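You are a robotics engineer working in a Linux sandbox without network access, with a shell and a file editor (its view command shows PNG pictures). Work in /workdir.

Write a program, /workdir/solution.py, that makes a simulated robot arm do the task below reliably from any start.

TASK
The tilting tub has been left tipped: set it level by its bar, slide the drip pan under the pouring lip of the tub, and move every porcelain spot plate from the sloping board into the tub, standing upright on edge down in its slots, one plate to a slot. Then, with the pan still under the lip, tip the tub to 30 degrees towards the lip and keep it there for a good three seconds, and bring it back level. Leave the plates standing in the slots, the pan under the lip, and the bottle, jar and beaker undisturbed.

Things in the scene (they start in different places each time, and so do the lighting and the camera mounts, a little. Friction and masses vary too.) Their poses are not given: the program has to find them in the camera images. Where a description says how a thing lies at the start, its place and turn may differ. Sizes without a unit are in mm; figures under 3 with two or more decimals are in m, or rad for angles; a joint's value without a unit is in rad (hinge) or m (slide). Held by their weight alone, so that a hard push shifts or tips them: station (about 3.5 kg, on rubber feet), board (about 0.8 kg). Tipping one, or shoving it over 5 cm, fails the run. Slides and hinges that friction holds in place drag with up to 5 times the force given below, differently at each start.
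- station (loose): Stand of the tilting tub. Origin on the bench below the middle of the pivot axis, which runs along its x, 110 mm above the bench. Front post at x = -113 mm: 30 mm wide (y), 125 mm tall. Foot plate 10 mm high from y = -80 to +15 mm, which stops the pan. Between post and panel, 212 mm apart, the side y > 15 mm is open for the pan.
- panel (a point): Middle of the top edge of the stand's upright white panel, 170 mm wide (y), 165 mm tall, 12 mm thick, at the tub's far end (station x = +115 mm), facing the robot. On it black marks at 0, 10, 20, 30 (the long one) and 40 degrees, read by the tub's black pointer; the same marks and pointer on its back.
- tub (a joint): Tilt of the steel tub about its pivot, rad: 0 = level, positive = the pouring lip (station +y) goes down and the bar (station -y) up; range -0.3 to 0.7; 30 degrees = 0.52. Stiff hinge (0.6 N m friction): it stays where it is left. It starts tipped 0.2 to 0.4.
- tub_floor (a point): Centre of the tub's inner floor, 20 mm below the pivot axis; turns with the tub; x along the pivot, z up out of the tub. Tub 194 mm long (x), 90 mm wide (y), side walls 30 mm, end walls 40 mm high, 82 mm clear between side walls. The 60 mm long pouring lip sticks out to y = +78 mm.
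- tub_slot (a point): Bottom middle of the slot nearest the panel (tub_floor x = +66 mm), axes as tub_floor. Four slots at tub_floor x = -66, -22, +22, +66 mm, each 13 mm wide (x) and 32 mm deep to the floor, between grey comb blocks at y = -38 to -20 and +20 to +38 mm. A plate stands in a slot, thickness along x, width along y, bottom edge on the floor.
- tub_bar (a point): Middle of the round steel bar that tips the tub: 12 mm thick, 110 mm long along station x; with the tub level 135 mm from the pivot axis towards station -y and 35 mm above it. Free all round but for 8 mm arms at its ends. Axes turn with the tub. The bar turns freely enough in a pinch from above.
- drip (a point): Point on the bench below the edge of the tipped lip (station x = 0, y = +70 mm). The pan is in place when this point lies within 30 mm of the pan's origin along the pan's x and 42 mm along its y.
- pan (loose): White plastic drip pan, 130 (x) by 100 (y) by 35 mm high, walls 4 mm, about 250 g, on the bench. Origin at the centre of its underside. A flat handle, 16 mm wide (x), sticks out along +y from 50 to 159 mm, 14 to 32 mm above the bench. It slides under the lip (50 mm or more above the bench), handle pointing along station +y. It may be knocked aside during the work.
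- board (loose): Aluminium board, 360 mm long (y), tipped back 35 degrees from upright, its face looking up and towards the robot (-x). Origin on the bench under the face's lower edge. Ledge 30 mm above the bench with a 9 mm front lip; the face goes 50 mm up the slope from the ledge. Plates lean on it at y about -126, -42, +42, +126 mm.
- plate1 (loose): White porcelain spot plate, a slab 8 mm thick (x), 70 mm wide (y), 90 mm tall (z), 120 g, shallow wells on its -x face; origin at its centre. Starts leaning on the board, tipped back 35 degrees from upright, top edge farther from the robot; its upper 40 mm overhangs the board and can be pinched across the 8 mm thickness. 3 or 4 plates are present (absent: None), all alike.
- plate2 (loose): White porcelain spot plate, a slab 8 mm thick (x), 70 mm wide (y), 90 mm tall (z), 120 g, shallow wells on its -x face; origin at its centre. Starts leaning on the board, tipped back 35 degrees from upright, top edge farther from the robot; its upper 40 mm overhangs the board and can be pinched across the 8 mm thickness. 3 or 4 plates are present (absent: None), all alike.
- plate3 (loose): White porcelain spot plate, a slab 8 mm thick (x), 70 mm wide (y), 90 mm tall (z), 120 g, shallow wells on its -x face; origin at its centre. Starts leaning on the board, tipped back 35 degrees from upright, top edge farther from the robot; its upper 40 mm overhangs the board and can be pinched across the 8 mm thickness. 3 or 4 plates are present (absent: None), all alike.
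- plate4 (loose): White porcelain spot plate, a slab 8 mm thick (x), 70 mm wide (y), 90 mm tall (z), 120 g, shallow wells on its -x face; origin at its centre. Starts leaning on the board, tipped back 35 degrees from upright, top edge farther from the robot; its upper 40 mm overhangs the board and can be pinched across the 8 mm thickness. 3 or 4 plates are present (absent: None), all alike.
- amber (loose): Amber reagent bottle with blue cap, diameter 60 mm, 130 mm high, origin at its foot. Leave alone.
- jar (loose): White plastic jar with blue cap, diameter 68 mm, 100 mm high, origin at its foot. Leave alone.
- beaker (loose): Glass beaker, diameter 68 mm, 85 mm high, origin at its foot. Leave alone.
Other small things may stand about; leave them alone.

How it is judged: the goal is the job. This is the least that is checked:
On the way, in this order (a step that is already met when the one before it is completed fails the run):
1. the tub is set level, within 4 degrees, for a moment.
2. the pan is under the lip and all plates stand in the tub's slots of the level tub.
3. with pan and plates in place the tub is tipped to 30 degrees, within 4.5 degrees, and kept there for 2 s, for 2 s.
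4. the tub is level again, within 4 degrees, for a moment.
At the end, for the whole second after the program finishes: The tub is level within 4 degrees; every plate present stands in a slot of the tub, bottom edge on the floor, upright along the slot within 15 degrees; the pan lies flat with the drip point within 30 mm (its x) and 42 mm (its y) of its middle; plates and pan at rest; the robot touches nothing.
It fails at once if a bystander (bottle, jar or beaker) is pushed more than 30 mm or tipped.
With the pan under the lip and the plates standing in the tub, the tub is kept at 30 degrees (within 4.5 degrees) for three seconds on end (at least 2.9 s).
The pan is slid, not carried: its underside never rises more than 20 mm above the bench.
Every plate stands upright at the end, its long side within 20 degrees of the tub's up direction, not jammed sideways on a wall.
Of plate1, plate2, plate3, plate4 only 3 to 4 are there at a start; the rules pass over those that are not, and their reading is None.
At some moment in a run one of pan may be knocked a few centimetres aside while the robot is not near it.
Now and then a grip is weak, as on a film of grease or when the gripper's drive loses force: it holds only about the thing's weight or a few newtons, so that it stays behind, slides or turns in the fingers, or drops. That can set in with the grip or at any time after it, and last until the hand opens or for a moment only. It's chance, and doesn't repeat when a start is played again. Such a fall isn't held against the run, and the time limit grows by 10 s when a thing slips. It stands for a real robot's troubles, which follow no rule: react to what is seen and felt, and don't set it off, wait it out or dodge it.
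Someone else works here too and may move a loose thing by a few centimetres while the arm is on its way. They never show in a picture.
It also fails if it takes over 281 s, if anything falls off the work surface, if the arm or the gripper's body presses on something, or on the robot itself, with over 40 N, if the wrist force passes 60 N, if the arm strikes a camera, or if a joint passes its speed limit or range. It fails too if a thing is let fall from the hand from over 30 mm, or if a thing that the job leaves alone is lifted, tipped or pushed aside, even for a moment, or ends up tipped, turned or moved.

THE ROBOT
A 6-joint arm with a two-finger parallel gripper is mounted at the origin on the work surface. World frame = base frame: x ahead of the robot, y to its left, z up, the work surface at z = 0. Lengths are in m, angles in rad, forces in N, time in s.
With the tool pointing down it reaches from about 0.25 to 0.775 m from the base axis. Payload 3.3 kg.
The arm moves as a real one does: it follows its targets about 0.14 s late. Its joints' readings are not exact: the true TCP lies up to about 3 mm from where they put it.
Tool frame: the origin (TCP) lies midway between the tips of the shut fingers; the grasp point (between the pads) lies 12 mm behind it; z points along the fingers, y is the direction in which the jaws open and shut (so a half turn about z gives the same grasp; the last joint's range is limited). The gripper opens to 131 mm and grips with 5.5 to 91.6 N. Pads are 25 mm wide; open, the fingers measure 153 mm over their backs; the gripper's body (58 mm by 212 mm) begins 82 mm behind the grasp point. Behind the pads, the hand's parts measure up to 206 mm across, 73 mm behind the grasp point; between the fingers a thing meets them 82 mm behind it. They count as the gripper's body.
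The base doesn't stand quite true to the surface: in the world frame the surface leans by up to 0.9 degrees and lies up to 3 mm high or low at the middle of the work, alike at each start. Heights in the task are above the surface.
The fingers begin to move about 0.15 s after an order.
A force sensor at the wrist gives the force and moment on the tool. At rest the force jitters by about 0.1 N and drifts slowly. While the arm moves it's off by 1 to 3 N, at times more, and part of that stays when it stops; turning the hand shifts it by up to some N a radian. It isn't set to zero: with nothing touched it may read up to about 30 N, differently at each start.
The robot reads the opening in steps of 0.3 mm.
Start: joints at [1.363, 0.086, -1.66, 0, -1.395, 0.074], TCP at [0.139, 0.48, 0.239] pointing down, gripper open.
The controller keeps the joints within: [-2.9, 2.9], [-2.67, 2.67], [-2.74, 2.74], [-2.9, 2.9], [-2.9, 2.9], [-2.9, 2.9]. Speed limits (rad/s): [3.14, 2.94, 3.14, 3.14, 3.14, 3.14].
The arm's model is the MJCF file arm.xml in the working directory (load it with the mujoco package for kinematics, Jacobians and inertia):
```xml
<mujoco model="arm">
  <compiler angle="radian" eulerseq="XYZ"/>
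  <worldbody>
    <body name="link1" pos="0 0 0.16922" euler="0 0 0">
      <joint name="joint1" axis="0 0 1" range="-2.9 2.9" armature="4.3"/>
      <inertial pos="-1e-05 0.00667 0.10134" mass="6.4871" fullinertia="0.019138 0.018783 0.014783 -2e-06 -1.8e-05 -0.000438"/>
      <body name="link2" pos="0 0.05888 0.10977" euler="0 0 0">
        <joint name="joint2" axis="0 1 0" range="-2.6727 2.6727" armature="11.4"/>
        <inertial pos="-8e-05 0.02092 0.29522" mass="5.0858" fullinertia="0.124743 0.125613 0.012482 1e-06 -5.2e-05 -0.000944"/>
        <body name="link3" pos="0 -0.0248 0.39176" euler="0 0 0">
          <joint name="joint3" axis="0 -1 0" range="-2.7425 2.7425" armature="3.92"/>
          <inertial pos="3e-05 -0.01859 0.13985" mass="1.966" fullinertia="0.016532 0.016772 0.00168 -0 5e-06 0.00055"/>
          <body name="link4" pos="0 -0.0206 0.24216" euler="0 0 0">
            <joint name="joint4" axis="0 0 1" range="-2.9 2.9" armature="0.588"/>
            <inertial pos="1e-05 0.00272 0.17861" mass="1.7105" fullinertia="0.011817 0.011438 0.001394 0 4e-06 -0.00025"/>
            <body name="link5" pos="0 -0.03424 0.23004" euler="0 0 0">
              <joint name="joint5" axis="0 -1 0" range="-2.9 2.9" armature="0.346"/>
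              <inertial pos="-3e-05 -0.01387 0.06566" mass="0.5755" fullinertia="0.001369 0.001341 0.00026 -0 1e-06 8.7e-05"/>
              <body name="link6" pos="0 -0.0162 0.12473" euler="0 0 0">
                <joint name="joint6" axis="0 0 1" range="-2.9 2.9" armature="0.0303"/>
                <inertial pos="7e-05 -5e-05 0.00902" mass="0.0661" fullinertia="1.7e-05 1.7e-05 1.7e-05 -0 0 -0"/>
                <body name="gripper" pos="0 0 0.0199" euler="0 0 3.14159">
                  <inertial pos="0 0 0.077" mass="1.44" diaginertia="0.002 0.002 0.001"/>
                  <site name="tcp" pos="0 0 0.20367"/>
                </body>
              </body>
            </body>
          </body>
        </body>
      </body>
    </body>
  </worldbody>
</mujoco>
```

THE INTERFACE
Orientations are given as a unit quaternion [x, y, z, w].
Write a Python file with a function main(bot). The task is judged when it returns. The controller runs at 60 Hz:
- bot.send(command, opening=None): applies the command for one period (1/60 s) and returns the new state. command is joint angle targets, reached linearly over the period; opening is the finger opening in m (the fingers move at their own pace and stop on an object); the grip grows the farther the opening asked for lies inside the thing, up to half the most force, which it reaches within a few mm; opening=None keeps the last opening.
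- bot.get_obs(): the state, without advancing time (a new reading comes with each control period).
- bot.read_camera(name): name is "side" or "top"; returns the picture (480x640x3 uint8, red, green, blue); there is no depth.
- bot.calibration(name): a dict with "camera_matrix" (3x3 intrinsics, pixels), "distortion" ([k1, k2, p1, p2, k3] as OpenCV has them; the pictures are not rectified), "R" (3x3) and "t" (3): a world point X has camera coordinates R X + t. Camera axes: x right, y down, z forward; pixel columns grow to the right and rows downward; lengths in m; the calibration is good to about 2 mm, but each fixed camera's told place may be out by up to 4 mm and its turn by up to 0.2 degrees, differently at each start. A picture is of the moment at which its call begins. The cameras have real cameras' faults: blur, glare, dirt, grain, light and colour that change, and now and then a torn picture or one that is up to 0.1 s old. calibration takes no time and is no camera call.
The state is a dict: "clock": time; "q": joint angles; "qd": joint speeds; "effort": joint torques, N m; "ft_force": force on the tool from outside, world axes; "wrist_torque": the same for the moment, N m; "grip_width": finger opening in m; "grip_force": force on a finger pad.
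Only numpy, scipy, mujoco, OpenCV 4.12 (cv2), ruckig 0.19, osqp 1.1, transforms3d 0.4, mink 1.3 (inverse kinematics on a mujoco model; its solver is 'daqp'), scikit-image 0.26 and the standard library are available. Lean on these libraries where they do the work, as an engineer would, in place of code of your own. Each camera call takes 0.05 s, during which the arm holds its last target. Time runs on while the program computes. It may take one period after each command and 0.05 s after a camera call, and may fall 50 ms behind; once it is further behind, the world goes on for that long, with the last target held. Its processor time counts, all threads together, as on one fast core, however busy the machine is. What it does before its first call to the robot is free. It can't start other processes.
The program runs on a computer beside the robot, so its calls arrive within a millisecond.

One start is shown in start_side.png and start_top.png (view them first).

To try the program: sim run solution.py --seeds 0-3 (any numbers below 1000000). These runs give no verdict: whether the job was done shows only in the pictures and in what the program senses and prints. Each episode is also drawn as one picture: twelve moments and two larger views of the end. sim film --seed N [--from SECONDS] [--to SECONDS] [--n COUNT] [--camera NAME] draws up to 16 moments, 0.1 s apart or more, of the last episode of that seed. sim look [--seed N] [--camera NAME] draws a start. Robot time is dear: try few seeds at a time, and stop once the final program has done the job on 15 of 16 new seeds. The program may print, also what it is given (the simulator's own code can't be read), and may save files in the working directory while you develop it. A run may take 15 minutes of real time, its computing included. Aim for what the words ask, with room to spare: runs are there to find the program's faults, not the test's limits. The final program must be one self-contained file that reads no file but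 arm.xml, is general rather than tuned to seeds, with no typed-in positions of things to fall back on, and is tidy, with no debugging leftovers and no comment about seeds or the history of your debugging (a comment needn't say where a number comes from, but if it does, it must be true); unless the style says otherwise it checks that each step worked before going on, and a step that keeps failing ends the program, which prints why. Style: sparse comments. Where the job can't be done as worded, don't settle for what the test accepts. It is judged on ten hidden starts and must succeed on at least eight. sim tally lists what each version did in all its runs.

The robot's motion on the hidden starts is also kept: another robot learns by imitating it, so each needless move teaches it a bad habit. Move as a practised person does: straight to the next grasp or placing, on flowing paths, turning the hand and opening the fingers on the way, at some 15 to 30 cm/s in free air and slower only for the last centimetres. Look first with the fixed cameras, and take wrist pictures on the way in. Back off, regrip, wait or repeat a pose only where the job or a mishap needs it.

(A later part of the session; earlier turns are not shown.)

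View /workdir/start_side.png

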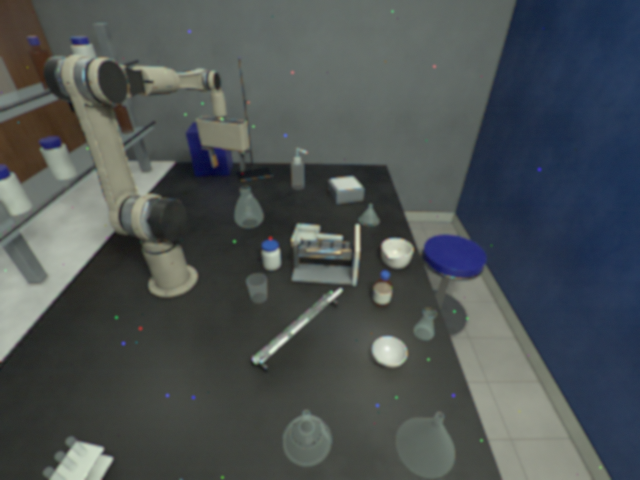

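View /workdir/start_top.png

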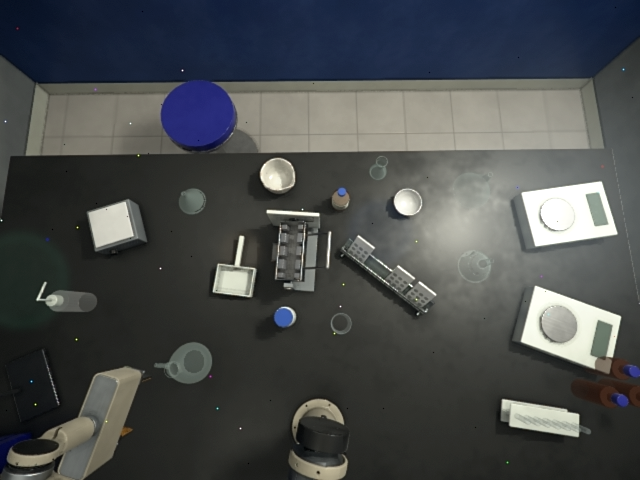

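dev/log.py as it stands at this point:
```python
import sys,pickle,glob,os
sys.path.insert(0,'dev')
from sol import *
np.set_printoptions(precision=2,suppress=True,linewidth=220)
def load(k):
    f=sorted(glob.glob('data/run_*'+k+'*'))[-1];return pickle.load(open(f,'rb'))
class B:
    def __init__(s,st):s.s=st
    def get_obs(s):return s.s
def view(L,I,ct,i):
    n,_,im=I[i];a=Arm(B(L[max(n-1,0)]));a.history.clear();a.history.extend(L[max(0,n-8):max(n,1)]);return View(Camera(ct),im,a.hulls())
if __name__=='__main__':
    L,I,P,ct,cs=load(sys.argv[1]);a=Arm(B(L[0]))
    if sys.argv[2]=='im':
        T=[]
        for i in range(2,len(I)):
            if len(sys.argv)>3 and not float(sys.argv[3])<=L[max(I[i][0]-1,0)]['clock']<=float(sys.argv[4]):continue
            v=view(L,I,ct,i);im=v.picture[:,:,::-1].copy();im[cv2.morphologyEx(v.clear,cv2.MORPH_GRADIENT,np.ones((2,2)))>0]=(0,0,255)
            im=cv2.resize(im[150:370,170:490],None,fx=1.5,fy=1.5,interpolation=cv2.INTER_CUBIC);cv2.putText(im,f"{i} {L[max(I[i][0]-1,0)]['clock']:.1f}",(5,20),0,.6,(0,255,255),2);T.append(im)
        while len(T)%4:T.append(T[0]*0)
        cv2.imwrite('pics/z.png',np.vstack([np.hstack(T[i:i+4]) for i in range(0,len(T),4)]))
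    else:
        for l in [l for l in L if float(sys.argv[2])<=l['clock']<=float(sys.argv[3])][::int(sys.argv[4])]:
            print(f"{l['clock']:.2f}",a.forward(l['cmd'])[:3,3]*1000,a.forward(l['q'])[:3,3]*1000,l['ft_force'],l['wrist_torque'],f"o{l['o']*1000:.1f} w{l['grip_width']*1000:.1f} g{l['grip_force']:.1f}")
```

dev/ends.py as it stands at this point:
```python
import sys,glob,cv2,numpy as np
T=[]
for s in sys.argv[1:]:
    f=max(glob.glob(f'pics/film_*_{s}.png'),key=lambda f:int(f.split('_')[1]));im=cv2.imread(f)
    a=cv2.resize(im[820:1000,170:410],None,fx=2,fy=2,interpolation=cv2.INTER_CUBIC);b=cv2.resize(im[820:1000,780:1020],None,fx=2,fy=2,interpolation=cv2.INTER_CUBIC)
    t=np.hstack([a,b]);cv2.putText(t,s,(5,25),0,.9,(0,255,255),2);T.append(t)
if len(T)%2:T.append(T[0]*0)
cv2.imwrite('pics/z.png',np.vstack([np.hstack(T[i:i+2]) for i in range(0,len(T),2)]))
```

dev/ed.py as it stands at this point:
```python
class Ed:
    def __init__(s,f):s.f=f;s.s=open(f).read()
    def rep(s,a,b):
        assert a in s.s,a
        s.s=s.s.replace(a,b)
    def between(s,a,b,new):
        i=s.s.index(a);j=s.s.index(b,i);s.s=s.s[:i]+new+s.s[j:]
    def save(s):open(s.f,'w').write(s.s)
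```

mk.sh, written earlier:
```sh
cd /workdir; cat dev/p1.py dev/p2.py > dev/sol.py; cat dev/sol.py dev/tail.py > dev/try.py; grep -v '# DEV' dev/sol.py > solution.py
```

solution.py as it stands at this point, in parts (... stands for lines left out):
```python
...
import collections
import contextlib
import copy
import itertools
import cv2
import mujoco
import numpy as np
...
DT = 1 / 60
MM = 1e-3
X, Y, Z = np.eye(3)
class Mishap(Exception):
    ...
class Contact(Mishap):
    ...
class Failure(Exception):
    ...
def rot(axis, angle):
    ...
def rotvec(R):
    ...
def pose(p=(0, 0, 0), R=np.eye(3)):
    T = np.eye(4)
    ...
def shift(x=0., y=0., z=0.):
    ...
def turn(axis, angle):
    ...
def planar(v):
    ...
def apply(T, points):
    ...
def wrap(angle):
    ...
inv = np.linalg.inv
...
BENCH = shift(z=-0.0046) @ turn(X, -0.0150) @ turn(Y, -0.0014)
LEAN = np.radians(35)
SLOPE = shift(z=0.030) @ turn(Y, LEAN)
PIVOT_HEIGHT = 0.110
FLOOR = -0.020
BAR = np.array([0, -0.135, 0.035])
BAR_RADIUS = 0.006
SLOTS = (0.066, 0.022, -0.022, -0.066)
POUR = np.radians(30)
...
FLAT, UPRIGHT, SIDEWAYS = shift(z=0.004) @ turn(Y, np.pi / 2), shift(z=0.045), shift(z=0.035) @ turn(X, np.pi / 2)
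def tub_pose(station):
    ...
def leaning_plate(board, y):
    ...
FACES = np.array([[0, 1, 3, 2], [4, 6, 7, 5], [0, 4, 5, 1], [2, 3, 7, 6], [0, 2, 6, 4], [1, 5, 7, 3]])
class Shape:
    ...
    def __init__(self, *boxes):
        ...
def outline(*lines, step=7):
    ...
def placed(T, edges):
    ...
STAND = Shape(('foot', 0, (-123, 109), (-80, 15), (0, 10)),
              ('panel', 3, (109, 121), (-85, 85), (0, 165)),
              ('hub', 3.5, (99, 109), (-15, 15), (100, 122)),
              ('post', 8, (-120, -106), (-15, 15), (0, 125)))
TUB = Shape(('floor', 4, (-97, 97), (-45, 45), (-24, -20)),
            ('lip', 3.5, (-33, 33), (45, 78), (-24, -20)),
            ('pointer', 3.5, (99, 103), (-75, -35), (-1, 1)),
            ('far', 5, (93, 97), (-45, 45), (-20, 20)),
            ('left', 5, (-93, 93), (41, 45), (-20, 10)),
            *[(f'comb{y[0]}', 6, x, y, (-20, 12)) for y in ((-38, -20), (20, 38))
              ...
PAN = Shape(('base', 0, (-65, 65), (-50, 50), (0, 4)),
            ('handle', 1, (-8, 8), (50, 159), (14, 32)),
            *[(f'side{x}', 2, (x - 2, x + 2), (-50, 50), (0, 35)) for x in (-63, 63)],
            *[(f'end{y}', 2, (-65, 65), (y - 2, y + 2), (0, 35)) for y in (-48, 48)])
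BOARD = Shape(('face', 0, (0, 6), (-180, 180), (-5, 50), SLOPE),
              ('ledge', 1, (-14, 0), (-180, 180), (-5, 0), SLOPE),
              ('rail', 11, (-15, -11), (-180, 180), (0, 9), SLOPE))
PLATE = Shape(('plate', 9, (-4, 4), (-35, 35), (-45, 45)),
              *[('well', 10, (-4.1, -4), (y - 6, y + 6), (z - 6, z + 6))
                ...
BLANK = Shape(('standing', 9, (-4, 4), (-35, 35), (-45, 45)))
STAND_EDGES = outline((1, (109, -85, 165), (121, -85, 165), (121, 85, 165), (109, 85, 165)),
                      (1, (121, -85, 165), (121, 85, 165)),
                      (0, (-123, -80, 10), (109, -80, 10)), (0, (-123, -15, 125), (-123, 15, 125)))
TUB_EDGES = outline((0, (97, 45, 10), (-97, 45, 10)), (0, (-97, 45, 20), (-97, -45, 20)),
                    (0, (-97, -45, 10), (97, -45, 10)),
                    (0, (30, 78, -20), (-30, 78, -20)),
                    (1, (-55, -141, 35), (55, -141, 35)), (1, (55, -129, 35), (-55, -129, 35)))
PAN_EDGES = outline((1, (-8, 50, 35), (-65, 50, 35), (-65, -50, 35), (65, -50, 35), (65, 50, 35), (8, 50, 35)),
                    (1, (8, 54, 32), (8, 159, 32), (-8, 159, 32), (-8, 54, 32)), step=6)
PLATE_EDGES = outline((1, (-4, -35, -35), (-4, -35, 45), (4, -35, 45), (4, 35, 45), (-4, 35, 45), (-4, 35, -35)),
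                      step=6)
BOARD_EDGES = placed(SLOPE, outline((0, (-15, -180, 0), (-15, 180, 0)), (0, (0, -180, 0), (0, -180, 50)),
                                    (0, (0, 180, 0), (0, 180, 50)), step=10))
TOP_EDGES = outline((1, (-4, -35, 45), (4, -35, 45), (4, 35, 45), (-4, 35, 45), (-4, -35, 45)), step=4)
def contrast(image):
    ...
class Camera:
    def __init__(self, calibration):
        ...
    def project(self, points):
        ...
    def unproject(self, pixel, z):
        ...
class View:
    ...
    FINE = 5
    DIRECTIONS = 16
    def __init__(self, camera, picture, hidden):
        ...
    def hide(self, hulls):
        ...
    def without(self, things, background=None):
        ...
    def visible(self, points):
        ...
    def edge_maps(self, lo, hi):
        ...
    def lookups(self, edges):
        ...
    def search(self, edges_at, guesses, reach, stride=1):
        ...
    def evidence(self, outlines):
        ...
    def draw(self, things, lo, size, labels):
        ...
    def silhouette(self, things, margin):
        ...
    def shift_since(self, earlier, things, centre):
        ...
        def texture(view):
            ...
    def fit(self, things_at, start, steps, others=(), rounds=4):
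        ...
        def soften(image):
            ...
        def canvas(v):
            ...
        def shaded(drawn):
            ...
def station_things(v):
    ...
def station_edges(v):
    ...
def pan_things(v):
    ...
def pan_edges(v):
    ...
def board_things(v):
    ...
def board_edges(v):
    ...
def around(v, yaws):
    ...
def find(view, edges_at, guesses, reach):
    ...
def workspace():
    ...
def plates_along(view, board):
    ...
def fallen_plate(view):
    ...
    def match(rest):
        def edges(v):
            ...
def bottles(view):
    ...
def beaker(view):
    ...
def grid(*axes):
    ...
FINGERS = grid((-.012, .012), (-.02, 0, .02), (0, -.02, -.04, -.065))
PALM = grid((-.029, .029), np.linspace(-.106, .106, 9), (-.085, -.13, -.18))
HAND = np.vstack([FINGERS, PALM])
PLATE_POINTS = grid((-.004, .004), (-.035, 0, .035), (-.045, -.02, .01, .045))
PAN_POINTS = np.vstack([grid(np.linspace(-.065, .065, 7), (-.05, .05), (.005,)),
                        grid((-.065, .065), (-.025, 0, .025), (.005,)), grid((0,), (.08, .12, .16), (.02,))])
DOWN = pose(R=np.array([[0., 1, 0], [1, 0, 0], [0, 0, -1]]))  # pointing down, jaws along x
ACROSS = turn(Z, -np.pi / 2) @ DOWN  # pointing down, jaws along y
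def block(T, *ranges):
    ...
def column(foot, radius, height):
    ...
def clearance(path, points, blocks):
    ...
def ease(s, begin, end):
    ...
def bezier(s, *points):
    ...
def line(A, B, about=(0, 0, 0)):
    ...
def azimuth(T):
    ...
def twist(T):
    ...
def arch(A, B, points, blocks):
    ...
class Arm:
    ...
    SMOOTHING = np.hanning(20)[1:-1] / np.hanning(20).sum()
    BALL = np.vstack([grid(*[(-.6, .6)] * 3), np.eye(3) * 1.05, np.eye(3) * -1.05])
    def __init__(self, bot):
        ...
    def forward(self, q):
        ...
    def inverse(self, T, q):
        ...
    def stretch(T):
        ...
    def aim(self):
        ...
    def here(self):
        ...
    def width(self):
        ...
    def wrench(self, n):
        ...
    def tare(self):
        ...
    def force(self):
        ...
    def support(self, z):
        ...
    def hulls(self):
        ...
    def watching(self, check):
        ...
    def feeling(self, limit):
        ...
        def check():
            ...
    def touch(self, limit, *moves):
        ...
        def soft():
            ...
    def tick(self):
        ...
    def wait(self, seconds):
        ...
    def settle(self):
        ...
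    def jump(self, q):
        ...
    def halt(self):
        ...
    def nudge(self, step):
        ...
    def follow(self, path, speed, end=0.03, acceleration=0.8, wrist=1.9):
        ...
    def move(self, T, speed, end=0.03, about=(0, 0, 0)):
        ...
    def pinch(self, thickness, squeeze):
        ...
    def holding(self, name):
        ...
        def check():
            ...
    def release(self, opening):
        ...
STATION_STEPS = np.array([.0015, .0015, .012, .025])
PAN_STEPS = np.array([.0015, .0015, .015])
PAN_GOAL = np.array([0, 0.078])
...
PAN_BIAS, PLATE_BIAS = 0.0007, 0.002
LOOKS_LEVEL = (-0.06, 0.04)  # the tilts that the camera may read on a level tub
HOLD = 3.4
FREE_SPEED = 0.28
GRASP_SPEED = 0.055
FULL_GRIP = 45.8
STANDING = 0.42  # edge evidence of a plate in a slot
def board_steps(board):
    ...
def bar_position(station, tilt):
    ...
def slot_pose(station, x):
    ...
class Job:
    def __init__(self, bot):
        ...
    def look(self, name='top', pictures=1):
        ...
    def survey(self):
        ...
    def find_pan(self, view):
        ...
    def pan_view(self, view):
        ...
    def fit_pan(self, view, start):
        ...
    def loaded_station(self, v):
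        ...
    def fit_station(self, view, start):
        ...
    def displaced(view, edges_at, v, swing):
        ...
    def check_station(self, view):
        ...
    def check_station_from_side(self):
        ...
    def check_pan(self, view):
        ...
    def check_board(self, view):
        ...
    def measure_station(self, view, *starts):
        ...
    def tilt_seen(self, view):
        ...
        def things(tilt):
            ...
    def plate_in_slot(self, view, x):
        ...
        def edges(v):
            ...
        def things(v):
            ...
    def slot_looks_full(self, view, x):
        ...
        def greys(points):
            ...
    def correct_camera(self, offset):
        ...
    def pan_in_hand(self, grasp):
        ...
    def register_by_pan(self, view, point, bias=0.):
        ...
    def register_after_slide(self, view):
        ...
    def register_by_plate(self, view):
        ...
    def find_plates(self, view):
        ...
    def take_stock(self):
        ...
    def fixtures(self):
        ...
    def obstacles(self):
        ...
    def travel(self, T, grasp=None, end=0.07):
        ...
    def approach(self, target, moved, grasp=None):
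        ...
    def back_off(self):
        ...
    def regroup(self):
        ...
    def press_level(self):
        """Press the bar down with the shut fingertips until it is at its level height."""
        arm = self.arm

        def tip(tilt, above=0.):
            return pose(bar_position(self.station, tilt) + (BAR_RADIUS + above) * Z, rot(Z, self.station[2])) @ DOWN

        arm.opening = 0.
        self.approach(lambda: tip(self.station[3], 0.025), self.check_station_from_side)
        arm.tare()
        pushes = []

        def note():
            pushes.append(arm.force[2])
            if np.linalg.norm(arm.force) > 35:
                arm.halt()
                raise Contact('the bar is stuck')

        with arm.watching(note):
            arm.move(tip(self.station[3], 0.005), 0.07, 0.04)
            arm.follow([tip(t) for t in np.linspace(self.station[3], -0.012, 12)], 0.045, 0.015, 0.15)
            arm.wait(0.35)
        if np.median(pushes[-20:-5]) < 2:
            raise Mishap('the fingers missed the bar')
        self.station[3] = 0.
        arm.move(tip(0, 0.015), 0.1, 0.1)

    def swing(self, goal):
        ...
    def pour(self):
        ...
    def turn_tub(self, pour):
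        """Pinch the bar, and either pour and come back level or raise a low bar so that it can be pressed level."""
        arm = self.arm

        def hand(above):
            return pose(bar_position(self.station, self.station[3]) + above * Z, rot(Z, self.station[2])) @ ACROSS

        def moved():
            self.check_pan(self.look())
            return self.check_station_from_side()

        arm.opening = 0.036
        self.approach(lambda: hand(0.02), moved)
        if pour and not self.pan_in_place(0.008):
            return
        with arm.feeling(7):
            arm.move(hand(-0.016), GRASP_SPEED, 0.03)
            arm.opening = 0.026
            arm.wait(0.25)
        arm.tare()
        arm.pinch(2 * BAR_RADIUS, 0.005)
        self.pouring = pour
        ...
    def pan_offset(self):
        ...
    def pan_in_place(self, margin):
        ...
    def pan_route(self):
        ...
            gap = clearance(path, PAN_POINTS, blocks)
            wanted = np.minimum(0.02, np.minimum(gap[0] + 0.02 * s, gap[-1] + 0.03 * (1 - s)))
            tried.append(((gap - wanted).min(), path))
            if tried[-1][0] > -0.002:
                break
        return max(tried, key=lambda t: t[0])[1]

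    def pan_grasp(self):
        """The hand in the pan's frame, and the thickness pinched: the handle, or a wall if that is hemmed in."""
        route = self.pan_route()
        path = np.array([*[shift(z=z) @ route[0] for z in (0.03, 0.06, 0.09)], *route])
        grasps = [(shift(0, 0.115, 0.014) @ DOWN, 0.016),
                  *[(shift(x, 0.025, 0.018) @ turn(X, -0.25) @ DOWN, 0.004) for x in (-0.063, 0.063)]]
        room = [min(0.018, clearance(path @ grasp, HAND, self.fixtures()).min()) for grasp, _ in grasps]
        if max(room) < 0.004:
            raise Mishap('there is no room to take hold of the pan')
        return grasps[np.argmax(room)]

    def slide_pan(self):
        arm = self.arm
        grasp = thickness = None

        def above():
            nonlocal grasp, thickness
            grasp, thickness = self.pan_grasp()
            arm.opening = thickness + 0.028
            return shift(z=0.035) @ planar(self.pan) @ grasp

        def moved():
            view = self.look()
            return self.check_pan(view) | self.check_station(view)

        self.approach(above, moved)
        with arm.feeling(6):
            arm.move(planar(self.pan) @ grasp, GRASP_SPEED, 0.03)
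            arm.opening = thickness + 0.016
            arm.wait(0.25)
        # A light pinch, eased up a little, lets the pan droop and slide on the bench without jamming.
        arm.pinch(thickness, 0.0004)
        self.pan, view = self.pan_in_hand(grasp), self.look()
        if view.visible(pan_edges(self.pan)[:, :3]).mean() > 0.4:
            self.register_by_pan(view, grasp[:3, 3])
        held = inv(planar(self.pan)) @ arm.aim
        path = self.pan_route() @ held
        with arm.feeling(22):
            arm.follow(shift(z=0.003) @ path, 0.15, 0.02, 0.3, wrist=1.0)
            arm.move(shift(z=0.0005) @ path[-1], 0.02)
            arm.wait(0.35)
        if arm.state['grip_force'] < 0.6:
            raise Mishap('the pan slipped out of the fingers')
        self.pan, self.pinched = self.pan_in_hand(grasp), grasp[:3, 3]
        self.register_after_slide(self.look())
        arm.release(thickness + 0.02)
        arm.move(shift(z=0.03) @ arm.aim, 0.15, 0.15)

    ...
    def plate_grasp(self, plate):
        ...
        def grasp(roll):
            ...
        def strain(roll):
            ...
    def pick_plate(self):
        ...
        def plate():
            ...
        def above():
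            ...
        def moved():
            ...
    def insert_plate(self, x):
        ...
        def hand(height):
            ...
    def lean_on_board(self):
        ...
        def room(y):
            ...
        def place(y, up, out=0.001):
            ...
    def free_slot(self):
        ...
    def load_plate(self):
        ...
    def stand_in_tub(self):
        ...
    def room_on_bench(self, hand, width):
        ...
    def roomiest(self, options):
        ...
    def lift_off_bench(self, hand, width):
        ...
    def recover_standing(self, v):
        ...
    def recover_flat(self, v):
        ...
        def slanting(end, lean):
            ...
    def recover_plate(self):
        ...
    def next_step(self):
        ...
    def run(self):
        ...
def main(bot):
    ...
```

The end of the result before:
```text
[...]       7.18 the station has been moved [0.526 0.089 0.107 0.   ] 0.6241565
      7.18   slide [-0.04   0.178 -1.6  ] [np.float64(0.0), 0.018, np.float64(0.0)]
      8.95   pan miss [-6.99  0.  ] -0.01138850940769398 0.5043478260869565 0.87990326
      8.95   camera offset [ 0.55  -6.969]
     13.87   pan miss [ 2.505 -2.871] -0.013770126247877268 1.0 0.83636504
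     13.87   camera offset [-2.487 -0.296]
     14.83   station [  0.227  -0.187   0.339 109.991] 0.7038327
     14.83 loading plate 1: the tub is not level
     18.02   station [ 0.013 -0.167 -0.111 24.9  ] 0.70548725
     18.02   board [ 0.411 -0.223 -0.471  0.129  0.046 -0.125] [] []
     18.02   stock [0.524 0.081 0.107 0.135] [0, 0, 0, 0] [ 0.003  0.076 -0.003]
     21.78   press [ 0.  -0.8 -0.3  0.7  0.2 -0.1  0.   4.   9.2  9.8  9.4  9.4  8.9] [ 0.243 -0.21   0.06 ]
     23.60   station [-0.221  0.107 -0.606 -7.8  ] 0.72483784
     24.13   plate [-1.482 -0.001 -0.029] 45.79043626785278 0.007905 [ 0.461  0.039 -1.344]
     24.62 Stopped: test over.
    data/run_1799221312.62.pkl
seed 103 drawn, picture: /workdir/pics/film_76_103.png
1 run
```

```bash
cd /workdir && export OMP_NUM_THREADS=1; cat > dev/x9.py <<'E'
import sys;sys.path.insert(0,'dev')
from log import *
np.set_printoptions(precision=3)
def sc(self,earlier,things,centre):
        def texture(view):
            image = contrast(cv2.GaussianBlur(np.sqrt(view.grey[window] + 10), (5, 5), 0.8))
            return cv2.resize(np.tanh(image / 0.3) * view.clear[window], None, fx=2, fy=2)
        n = 32
        _, _, window, own = self.silhouette(things, n // 2 + 3)
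        template = texture(earlier) * cv2.resize(cv2.dilate(own.clip(0, 1), np.ones((5, 5))), None, fx=2, fy=2)
        score = cv2.matchTemplate(texture(self), template[n:-n, n:-n], cv2.TM_CCORR_NORMED)
        _, best, _, at = cv2.minMaxLoc(score)
        print(f'{best:.2f} {score[n,n]:.2f} {score[n - 2:n + 3, n - 2:n + 3].max():.2f}',np.array(at)-n,1000*(self.camera.unproject(self.camera.project(centre) + (np.array(at) - n) / 2, centre[2]) - centre)[:2])
seen=set()
for f in sorted(glob.glob('data/run_*'))[::-1][:34]:
    L,I,P,ct,cs=pickle.load(open(f,'rb'))
    k=tuple(np.round(ct['t'],5))
    if k in seen or I[4][1]!='side':continue
    seen.add(k)
    v=view(L,I,ct,1);st=P[0][1][0].copy();st[3]=.3
    st=v.fit(station_things,v.search(station_edges,[np.r_[st[:3],t] for t in (.2,.3,.4)],.05)[0][1],STATION_STEPS)[0]
    print(f[-11:],f"{L[I[4][0]-1]['clock']:.2f}",end=' ');sc(view(L,I,cs,4),view(L,I,cs,3),station_things(st),np.r_[st[:2],.11])
E
python dev/x9.py; python dev/log.py 1312.62 2.6 5.3 8
```

```text
1312.62.pkl 3.18 0.77 0.77 0.77 [0 0] [-0.  0.]
1062.42.pkl 2.98 0.78 0.78 0.78 [0 0] [-0.  0.]
1003.75.pkl 3.34 0.78 0.78 0.78 [0 0] [0. 0.]
0988.18.pkl 3.37 0.79 0.79 0.79 [0 0] [0. 0.]
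0965.72.pkl 3.42 0.72 -0.17 0.07 [-12  -4] [-21.977  14.885]
0881.46.pkl 3.27 0.73 0.73 0.73 [0 0] [-0.  0.]
0878.23.pkl 3.19 0.62 0.16 0.30 [-16   5] [-30.717 -16.164]
0872.63.pkl 3.62 0.85 0.85 0.85 [0 0] [-0. -0.]
0864.30.pkl 3.27 0.63 0.02 0.22 [-14  -5] [-26.657  18.461]
0592.82.pkl 3.27 0.79 0.79 0.79 [0 0] [ 0. -0.]
0531.72.pkl 3.26 0.80 0.80 0.80 [0 0] [-0.  0.]
0474.88.pkl 3.48 0.73 0.34 0.40 [11  1] [20.823 -4.208]
0463.30.pkl 3.08 0.85 0.85 0.85 [0 0] [0. 0.]
0462.47.pkl 3.58 0.81 0.81 0.81 [0 0] [0. 0.]
0457.34.pkl 3.11 0.84 0.84 0.84 [0 0] [ 0. -0.]
0326.82.pkl 3.31 0.69 -0.24 -0.08 [-8  8] [-16.93 -26.49]
0167.39.pkl 3.24 0.81 0.81 0.81 [0 0] [-0.  0.]
0135.39.pkl 3.23 0.83 0.83 0.83 [0 0] [ 0. -0.]
0132.00.pkl 3.11 0.80 0.80 0.80 [0 0] [0. 0.]
0111.21.pkl 3.28 0.82 0.82 0.82 [0 0] [-0. -0.]
9862.09.pkl 3.30 0.78 0.78 0.78 [0 0] [-0.  0.]
9752.23.pkl 3.12 0.84 0.84 0.84 [0 0] [0. 0.]
9750.20.pkl 3.40 0.88 0.88 0.88 [0 0] [-0.  0.]
9749.16.pkl 3.10 0.75 0.75 0.75 [0 0] [0. 0.]
9745.52.pkl 3.34 0.77 0.77 0.77 [0 0] [ 0. -0.]
2.60 [453.79  96.67 271.55] [426.69 126.67 279.17] [0.9  1.79 5.92] [ 0.1  -0.22 -0.01] o0.0 w0.5 g0.0
2.73 [477.23  68.27 265.98] [450.26  98.33 275.18] [1.68 0.19 5.95] [ 0.1  -0.21 -0.01] o0.0 w0.5 g0.0
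2.87 [500.39  40.18 258.21] [473.76  70.12 269.8 ] [ 1.03 -0.53  5.96] [ 0.11 -0.23 -0.02] o0.0 w0.5 g0.0
3.00 [521.73  14.19 246.79] [497.01  42.27 262.22] [1.6  0.64 6.3 ] [ 0.11 -0.22 -0.  ] o0.0 w0.5 g0.0
3.13 [535.12  -2.27 232.3 ] [518.17  16.8  250.98] [ 1.47 -0.28  5.57] [ 0.06 -0.26 -0.02] o0.0 w0.5 g0.0
3.32 [538.52  -6.5  222.82] [533.83  -2.76 232.1 ] [ 1.29 -0.69  4.58] [ 0.06 -0.21 -0.01] o0.0 w0.5 g0.0
3.45 [538.69  -6.68 216.98] [538.38  -5.41 226.16] [ 1.38 -0.17  6.17] [ 0.11 -0.21 -0.01] o0.0 w0.5 g0.0
3.58 [538.69  -6.68 207.73] [540.33  -5.78 220.32] [1.47 0.69 6.76] [ 0.13 -0.23 -0.01] o0.0 w0.5 g0.0
3.72 [538.7   -6.83 199.83] [539.17  -6.02 209.56] [1.32 0.26 4.85] [ 0.13 -0.2  -0.01] o0.0 w0.5 g0.0
3.85 [538.91  -8.79 194.29] [538.6   -6.61 200.57] [1.34 0.15 5.81] [ 0.15 -0.21 -0.01] o0.0 w0.5 g0.0
3.98 [539.26 -12.   189.21] [538.95  -8.71 194.7 ] [1.19 0.19 5.86] [ 0.13 -0.22 -0.01] o0.0 w0.5 g0.0
4.12 [539.59 -15.04 184.01] [539.42 -11.88 189.6 ] [0.96 1.73 7.95] [ 0.44 -0.16 -0.01] o0.0 w0.5 g0.8
4.25 [539.9  -17.85 178.69] [539.94 -14.5  184.94] [ 0.09  4.86 11.27] [ 1.06  0.06 -0.02] o0.0 w0.5 g2.3
4.38 [540.18 -20.43 173.24] [540.36 -17.26 179.6 ] [ 0.6   4.64 11.44] [ 1.06 -0.04 -0.  ] o0.0 w0.5 g2.4
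4.52 [540.44 -22.77 167.69] [540.7  -19.82 174.16] [ 0.74  4.68 10.86] [ 1.09 -0.06 -0.02] o0.0 w0.5 g2.4
4.65 [540.67 -24.87 162.04] [540.98 -22.12 168.61] [ 0.44  5.49 11.16] [ 1.16 -0.09  0.  ] o0.0 w0.5 g2.6
4.78 [540.87 -26.71 156.39] [541.22 -24.19 162.96] [ 0.69  5.72 11.53] [ 1.18 -0.09 -0.01] o0.0 w0.5 g2.6
4.92 [541.01 -28.04 151.71] [541.42 -25.99 157.37] [ 0.18  5.03 11.18] [ 1.18 -0.11 -0.01] o0.0 w0.5 g2.7
5.05 [541.07 -28.62 149.51] [541.49 -27.29 152.71] [ 0.8   5.34 11.11] [ 1.2  -0.13 -0.  ] o0.0 w0.5 g2.7
5.18 [541.07 -28.66 149.38] [541.5  -27.92 150.33] [ 0.92  5.41 11.26] [ 1.16 -0.15 -0.  ] o0.0 w0.5 g2.6
Traceback (most recent call last):
  File "/workdir/dev/x9.py", line 20, in <module>
    v=view(L,I,ct,1);st=P[0][1][0].copy();st[3]=.3
                        ^^^^^^^^^^^^^^^
AttributeError: 'str' object has no attribute 'copy'
```

```bash
cd /workdir && sim run solution.py --seeds 104-109 2>&1 | grep -v drawn | cut -c1-240; python dev/ends.py 104 105 106 107 108 109
```

View /workdir/pics/z.png

```text
seed 104: ran (67.11 s, 0.86 s of it while the program computed)
  peaks (forces smoothed over 0.04 s; joint_speed as a share of its limit): {'wrist_N': 17.84, 'joint_speed': 0.51}; upsets: ['pan knocked at 29.8 s']
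  printed:
    Done: 4 plates stand in the level tub, poured over the pan.
seed 105: ran (26.16 s, 1.49 s of it while the program computed)
  peaks (forces smoothed over 0.04 s; joint_speed as a share of its limit): {'wrist_N': 11.85, 'joint_speed': 0.25}; upsets: ['station was moved 29 mm at 4.4 s']
  printed:
    levelling the tub: the fingers missed the bar
    sliding the pan: there is no room to take hold of the pan
    sliding the pan: there is no room to take hold of the pan
    sliding the pan: there is no room to take hold of the pan
    sliding the pan: there is no room to take hold of the pan
    sliding the pan: there is no room to take hold of the pan
    Stopped: sliding the pan keeps failing.
seed 106: ran (63.86 s, 0.54 s of it while the program computed)
  peaks (forces smoothed over 0.04 s; joint_speed as a share of its limit): {'wrist_N': 18.87, 'joint_speed': 0.6}; upsets: ['pan knocked at 52.4 s']
  printed:
    Done: 4 plates stand in the level tub, poured over the pan.
seed 107: ran (61.56 s, 0.47 s of it while the program computed)
  peaks (forces smoothed over 0.04 s; joint_speed as a share of its limit): {'wrist_N': 19.63, 'joint_speed': 0.6}; upsets: ['pan knocked at 18.9 s']
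  printed:
    Stopped: a plate is no longer to be seen in its slot.
seed 108: ran (73.67 s, 0.53 s of it while the program computed)
  peaks (forces smoothed over 0.04 s; joint_speed as a share of its limit): {'wrist_N': 19.57, 'joint_speed': 0.43}; upsets: ['station was moved 27 mm at 3.3 s', 'pan knocked at 36.8 s']
  printed:
    loading plate 1: the tub is not level
    Done: 4 plates stand in the level tub, poured over the pan.
seed 109: ran (61.5 s, 0.5 s of it while the program computed)
  peaks (forces smoothed over 0.04 s; joint_speed as a share of its limit): {'wrist_N': 18.69, 'joint_speed': 0.6}
  printed:
    Done: 4 plates stand in the level tub, poured over the pan.
6 run
```

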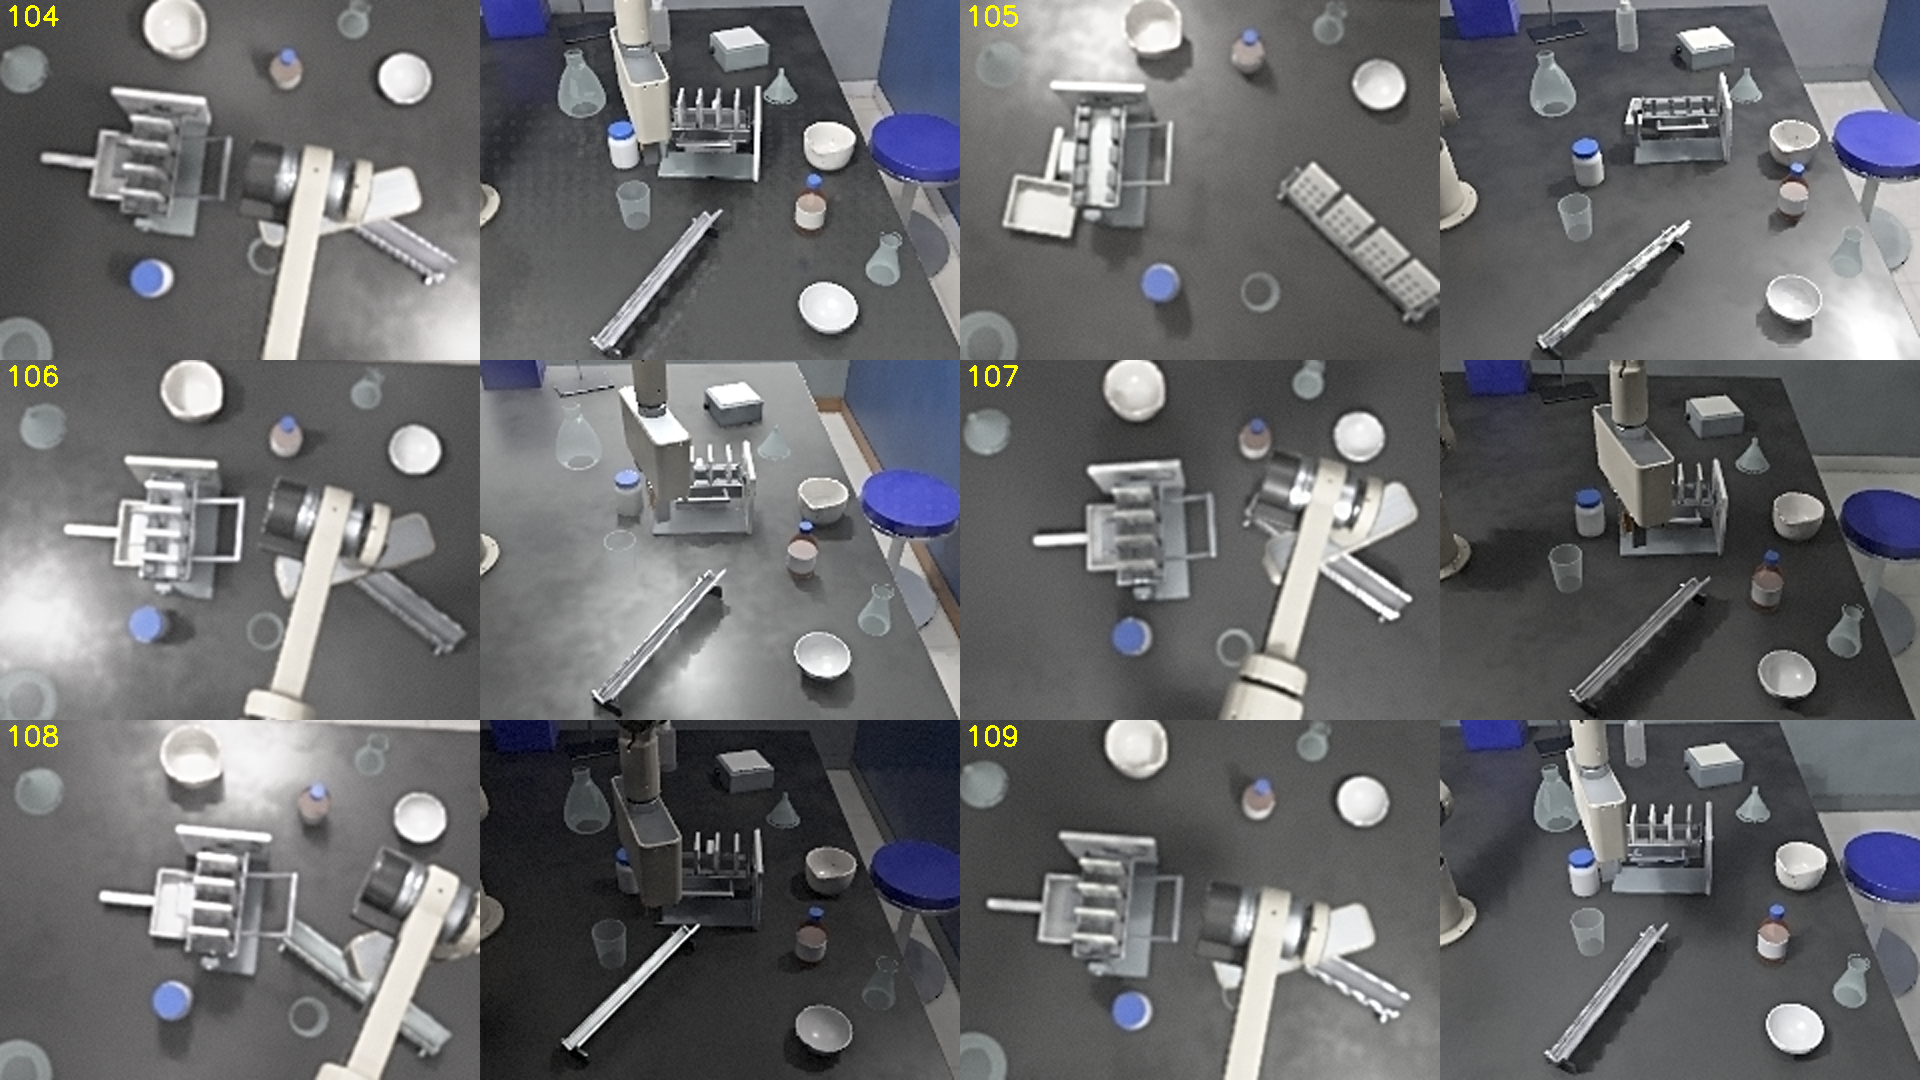

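```bash
cd /workdir && export OMP_NUM_THREADS=1; cat > dev/e.py <<'E'
import sys;sys.path.insert(0,'dev')
from ed import Ed
e=Ed('dev/p2.py')
e.rep('''        arm.opening = 0.
        self.approach(lambda: tip(self.station[3], 0.025), self.check_station_from_side)
        arm.tare()
''','''        def moved():
            if self.check_station_from_side():
                return True
            with arm.feeling(7):
                arm.move(tip(self.station[3], 0.005), 0.05, 0.04)
            return self.check_station_from_side()

        arm.opening = 0.
        self.approach(lambda: tip(self.station[3], 0.025), moved)
''')
e.rep('''            arm.move(tip(self.station[3], 0.005), 0.07, 0.04)
''','')
e.between("    def pan_grasp(self):","    def slide_pan(self):",'''    def pan_way_out(self):
        away = planar(self.station)[:3, 1]
        return np.array([pose(d * away) @ planar(self.pan) for d in np.linspace(0, 0.06, 8)])

    def pan_grasp(self):
        """The hand in the pan's frame, the thickness pinched, and the route.

        The handle is first choice and a side wall second. A pan that is too close for either is first drawn clear.
        """
        sides = [(shift(0, 0.115, 0.014) @ DOWN, 0.016),
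                 *[(shift(x, 0.025, 0.018) @ turn(X, -0.25) @ DOWN, 0.004) for x in (-0.063, 0.063)]]
        ends = [(shift(x, y, 0.018) @ turn(Z, a) @ DOWN, 0.004)
                for a, x, y in grid((np.pi / 2, -np.pi / 2), (-.035, .035), (.048, -.048))]
        for route, grasps in ((self.pan_route, sides), (self.pan_way_out, sides + ends)):
            path = np.array([*[shift(z=z) @ planar(self.pan) for z in (0.03, 0.06, 0.09)], *route()])
            room = [min(0.018, clearance(path @ grasp, HAND, self.fixtures()).min())
                    * (abs(twist(path[0] @ grasp)) < 2.4) for grasp, _ in grasps]
            print('  slide', self.pan_offset(), np.array(room))  # DEV
            if max(room) > 0.006:
                return *grasps[np.argmax(room)], route
        raise Mishap('there is no room to take hold of the pan')

''')
e.rep('''        grasp = thickness = None

        def above():
            nonlocal grasp, thickness
            grasp, thickness = self.pan_grasp()''','''        grasp = thickness = route = None

        def above():
            nonlocal grasp, thickness, route
            grasp, thickness, route = self.pan_grasp()''')
e.rep('''        if view.visible(pan_edges(self.pan)[:, :3]).mean() > 0.4:
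            self.register_by_pan(view, grasp[:3, 3])
        held = inv(planar(self.pan)) @ arm.aim
        path = self.pan_route() @ held
''','''        homeward = route == self.pan_route
        if homeward and view.visible(pan_edges(self.pan)[:, :3]).mean() > 0.4:
            self.register_by_pan(view, grasp[:3, 3])
        path = route() @ inv(planar(self.pan)) @ arm.aim
''')
e.rep('''        self.pan, self.pinched = self.pan_in_hand(grasp), grasp[:3, 3]
''','''        self.pan, self.pinched = self.pan_in_hand(grasp), grasp[:3, 3] if homeward else None
''')
e.save()
E
python dev/e.py; sh dev/mk.sh; cat > dev/x10.py <<'E'
import sys;sys.path.insert(0,'dev')
import sol,builtins
from sol import *
sol.print=lambda *a:0
np.set_printoptions(precision=3,suppress=True,linewidth=200)
rng=np.random.default_rng(0)
J=Job.__new__(Job);J.bottles=[np.array([.36,.14])]
import collections
def solid(J):
    S,T=planar(J.station),tub_pose(J.station)
    return [block(S,(109,121),(-85,85),(0,165)),block(S,(-126,-103),(-15,15),(0,125)),block(S,(-123,109),(-80,15),(0,10)),*column(J.bottles[0],34,100)]
for mode in (0,1):
  C=collections.Counter()
  for n in range(300):
    J.station=np.array([rng.uniform(.5,.62),rng.uniform(.03,.2),rng.uniform(-.15,.15),0]);J.filled=list(SLOTS)*mode
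    o=np.array([rng.uniform(-.2,.02),rng.uniform(.09,.22),rng.uniform(-1.85,-1)]) if not mode else np.array([rng.uniform(-.065,.065),rng.uniform(.065,.14),rng.uniform(-.4,.4)])
    T=planar(J.station)@planar(o);J.pan=np.r_[T[:2,3],J.station[2]+o[2]]
    if clearance([T],PAN_POINTS,solid(J))[0]<.004:continue
    steps=[]
    for k in range(3):
        try:g,t,r=J.pan_grasp()
        except Mishap:steps.append('none');break
        p=r();gap=clearance(p,PAN_POINTS,solid(J)).min()
        steps.append(r.__name__+('!' if gap<.003 else ''))
        if r==J.pan_route:break
        J.pan=np.r_[p[-1][:2,3],J.pan[2]]
    C[tuple(steps)]+=1
    if 'none' in steps or '!' in ''.join(steps):print(o,J.station,steps)
  print(C)
E
python dev/x10.py
```

```text
[-0.197  0.105 -1.713] [0.571 0.065 0.033 0.   ] ['pan_route!']
[-0.15   0.113 -1.365] [0.529 0.051 0.084 0.   ] ['pan_route!']
Counter({('pan_route',): 233, ('pan_way_out', 'pan_route'): 24, ('pan_route!',): 2})
[ 0.064  0.109 -0.064] [0.569 0.161 0.02  0.   ] ['pan_route!']
Counter({('pan_route',): 176, ('pan_route!',): 1})
```

```bash
cd /workdir && export OMP_NUM_THREADS=1; cat > dev/e.py <<'E'
import sys;sys.path.insert(0,'dev')
from ed import Ed
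e=Ed('dev/p2.py')
e.rep('''            if max(room) > 0.006:
''','''            gap = clearance(path[3:], PAN_POINTS, self.fixtures())
            if max(room) > 0.006 and gap.min() >= min(0.005, 0.8 * gap[0]):
''')
e.save()
E
python dev/e.py; sh dev/mk.sh; python dev/x10.py; sim run dev/try.py --seeds 105,107 2>&1 | cut -c1-200 | grep -v -e 'camera offset'
```

```text
[-0.076  0.124 -1.645] [0.541 0.103 0.14  0.   ] ['none']
[-0.197  0.105 -1.713] [0.571 0.065 0.033 0.   ] ['none']
[-0.15   0.113 -1.365] [0.529 0.051 0.084 0.   ] ['pan_route!']
Counter({('pan_route',): 232, ('pan_way_out', 'pan_route'): 24, ('none',): 2, ('pan_route!',): 1})
Counter({('pan_route',): 176, ('pan_way_out', 'pan_route'): 1})
seed 105: ran (84.5 s, 0.9 s of it while the program computed)
  peaks (forces smoothed over 0.04 s; joint_speed as a share of its limit): {'wrist_N': 16.44, 'joint_speed': 0.61}; upsets: ['station was moved 29 mm at 4.5 s', 'pan knocked at 47.3 s']
  printed:
      0.00 [ 0.555  0.195 -0.001  0.292] [0.488 0.333 4.585] [ 0.43  -0.271 -0.753  0.128  0.043 -0.044 -0.125] [array([ 0.828, -0.063]), array([0.345, 0.091])]
      5.06   press [-0.2 -0.4 -0.3  0.2 -0.3  7.1  7.5  7.8  7.6  0.2 -0.3 -0.1 -0.2 -0.3 -0.5] [-0.09  -0.567 -1.398]
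      5.06 levelling the tub: the fingers missed the bar
      8.93   station [  22.581   19.386    0.154 -126.234] 0.7049837
      8.93   board [ 0.429 -0.271 -0.752  0.129  0.043 -0.043 -0.125] [] []
      8.93   stock [ 0.578  0.214 -0.001  0.166] [0, 0, 0, 0] [-0.09   0.119 -1.697]
     13.39   press [ 1.3  0.2  0.6  0.3  0.6  9.9 10.4 10.1 10.   9.7  9.5] [-0.001  0.156  0.076]
     13.59   slide [-0.09   0.119 -1.697] [0. 0. 0.]
     13.59   slide [-0.09   0.119 -1.697] [0.    0.    0.    0.018 0.018 0.    0.003 0.018 0.018 0.    0.003]
     18.52   slide [-0.09   0.178 -1.698] [0.    0.018 0.   ]
     21.04   pan miss [-5.467  7.201] -0.01005793435388913 0.4434782608695652 0.6648696
     26.84   pan miss [6.188 0.699] -0.010509491326094925 1.0 0.75284183
     27.82   station [-0.075  0.374  1.022 15.969] 0.6669326
     28.36   plate [-1.456 -0.006 -0.057] 45.78616440296173 0.007905 [ 0.565 -0.061 -1.121]
     33.81   insert [0. 0.] -2.352575399378165 9.098179291402353 [-0.868 -0.112  4.109]
     37.34   station [-0.048 -0.103  0.191 19.591] 0.6431467
     37.34   standing 0.37094316 [-1.459 -1.2  ]
     37.88   plate [-1.453 -0.013 -0.072] 45.79410374164581 0.007905 [ 0.13  -0.26  -1.184]
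     42.83   insert [0. 0.] -1.6116438330038285 -6.62850785106585 [-2.902  1.162 17.331]
     46.64   station [-0.092 -0.223  0.177 24.856] 0.64395165
     46.64   standing 0.30762562 [-0.235 -8.063]
     47.17   plate [-1.434 -0.043 -0.054] 45.79553425312042 0.007905 [-0.151 -0.181 -0.923]
     52.49   insert [0. 0.] -1.7733656473614134 -7.164376198352505 [-2.435  1.108 15.785]
     56.61   station [-0.251 -0.111 -0.527 26.938] 0.5887015
     56.61 the pan has been moved [0.533 0.307 0.09 ] [-0.037  0.098  0.09 ]
     56.61   standing 0.29828653 [-1.059  1.793]
     57.23   plate [-1.431 -0.257  0.031] 45.79420745372772 0.007905 [ 0.359 -0.438 -1.044]
     63.65   insert [0. 0.] -2.9493690266658437 19.420345917298263 [-0.635 -0.175  3.227]
     64.15   slide [-0.037  0.098  0.09 ] [0.018 0.018 0.011]
     67.08   pan miss [-0.32  0.11] -0.0019053381634703825 0.782608695652174 0.79408956
     68.35   pan miss [-0.473  0.105] -0.013031751236473509 0.782608695652174 0.7537911
     72.33   bar [-1.597 12.439  1.438] [ 0.181  1.365 -0.086]
     74.90   tilts {np.float64(0.52), np.float64(0.38)} [(array([0.527]), np.float32(0.49407053)), (array([0.418]), np.float32(0.42458642))] 0.3090909090909091
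     82.67   station [-0.161 -0.033 -2.357 26.132] 0.6822707
     82.67   stock [ 0.571  0.209 -0.002  0.   ] [1, 1, 1, 1] [-0.001  0.079 -0.01 ]
     82.67 Done: 4 plates stand in the level tub, poured over the pan.
    data/run_1799221647.93.pkl
seed 107: ran (63.43 s, 0.58 s of it while the program computed)
  peaks (forces smoothed over 0.04 s; joint_speed as a share of its limit): {'wrist_N': 18.62, 'joint_speed': 0.6}; upsets: ['pan knocked at 18.9 s']
  printed:
      0.00 [0.542 0.102 0.069 0.311] [0.378 0.366 4.519] [ 0.495 -0.25  -0.625  0.127  0.039 -0.04  -0.128] [array([ 0.759, -0.124]), array([0.347, 0.123])]
      5.27   press [0.9 0.8 0.9 0.5 0.1 8.  8.  8.4 7.7 8.3 8.2 9.1 8.8 8.5 8.4 8.6] [ 0.21  -1.863 -0.261]
      5.47   slide [-0.145  0.275 -1.833] [0.018 0.018 0.01 ]
      8.97   pan miss [ 4.843 -0.183] -0.02248954680734694 0.5304347826086957 0.8292881
     12.05   pan miss [ 1.232 -2.01 ] -0.015724510000380942 0.782608695652174 0.767656
     15.77   station [-0.664  0.438 -0.055 24.904] 0.7171804
     16.30   plate [-1.424  0.022 -0.215] 45.77747583389282 0.007905 [ 0.4   -0.132 -1.964]
     20.65   insert [0. 0.] -1.2532310787492507 11.032275755633021 [-2.687  0.874 19.563]
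     23.72   station [ 0.27  -0.205  1.211 10.53 ] 0.718703
     23.72 the pan has been moved [0.548 0.174 0.054] [ 0.012  0.066 -0.017]
     23.72   standing 0.595157 [-1.2   -2.473]
     24.25   plate [-1.893 -0.445 -0.484] 45.79180598258972 0.007905 [-0.106 -0.074 -1.243]
     28.70   insert [0. 0.] -1.4583948898963528 11.071815030998144 [-3.035  0.97  19.145]
     31.97   station [ 0.187  0.08  -0.541  5.084] 0.741883
     31.97   standing 0.6026068 [-1.965 -1.08 ]
     32.50   plate [-2.182 -0.774 -0.668] 45.78664004802704 0.007905 [ 0.433 -0.032 -1.269]
     37.25   insert [0. 0.] -1.1772596809739022 13.208880957002808 [-2.465  0.75  17.004]
     40.82   station [ 0.168  0.238 -0.786  0.698] 0.7454747
     40.82   standing 0.5308031 [-2.285 -3.818]
     41.35   plate [-2.316 -1.241 -0.711] 45.77950894832611 0.007905 [ 0.472 -0.076 -1.659]
     45.43   insert [0. 0.] 30.999139214039182 2.576369242927099 [-2.426  0.719 14.087]
     48.10   insert [-3.5  0. ] -0.6937988650373705 8.626778477628179 [-1.676 -1.31  15.659]
     51.32   bar [0.192 5.652 0.397] [0.084 0.273 0.001]
     53.85   tilts {np.float64(0.52), np.float64(0.54)} [(array([0.528]), np.float32(0.7535353)), (array([0.528]), np.float32(0.7523248))] 0.21818181818181817
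     61.60   station [-0.796  0.269 -7.12  10.446] 0.7474195
     61.60   stock [0.54  0.108 0.062 0.   ] [1, 1, 1, 1] [ 0.012  0.066 -0.008]
     61.60 Done: 4 plates stand in the level tub, poured over the pan.
    data/run_1799221628.50.pkl
seed 105 drawn, picture: /workdir/pics/film_84_105.png
seed 107 drawn, picture: /workdir/pics/film_84_107.png
2 run
```

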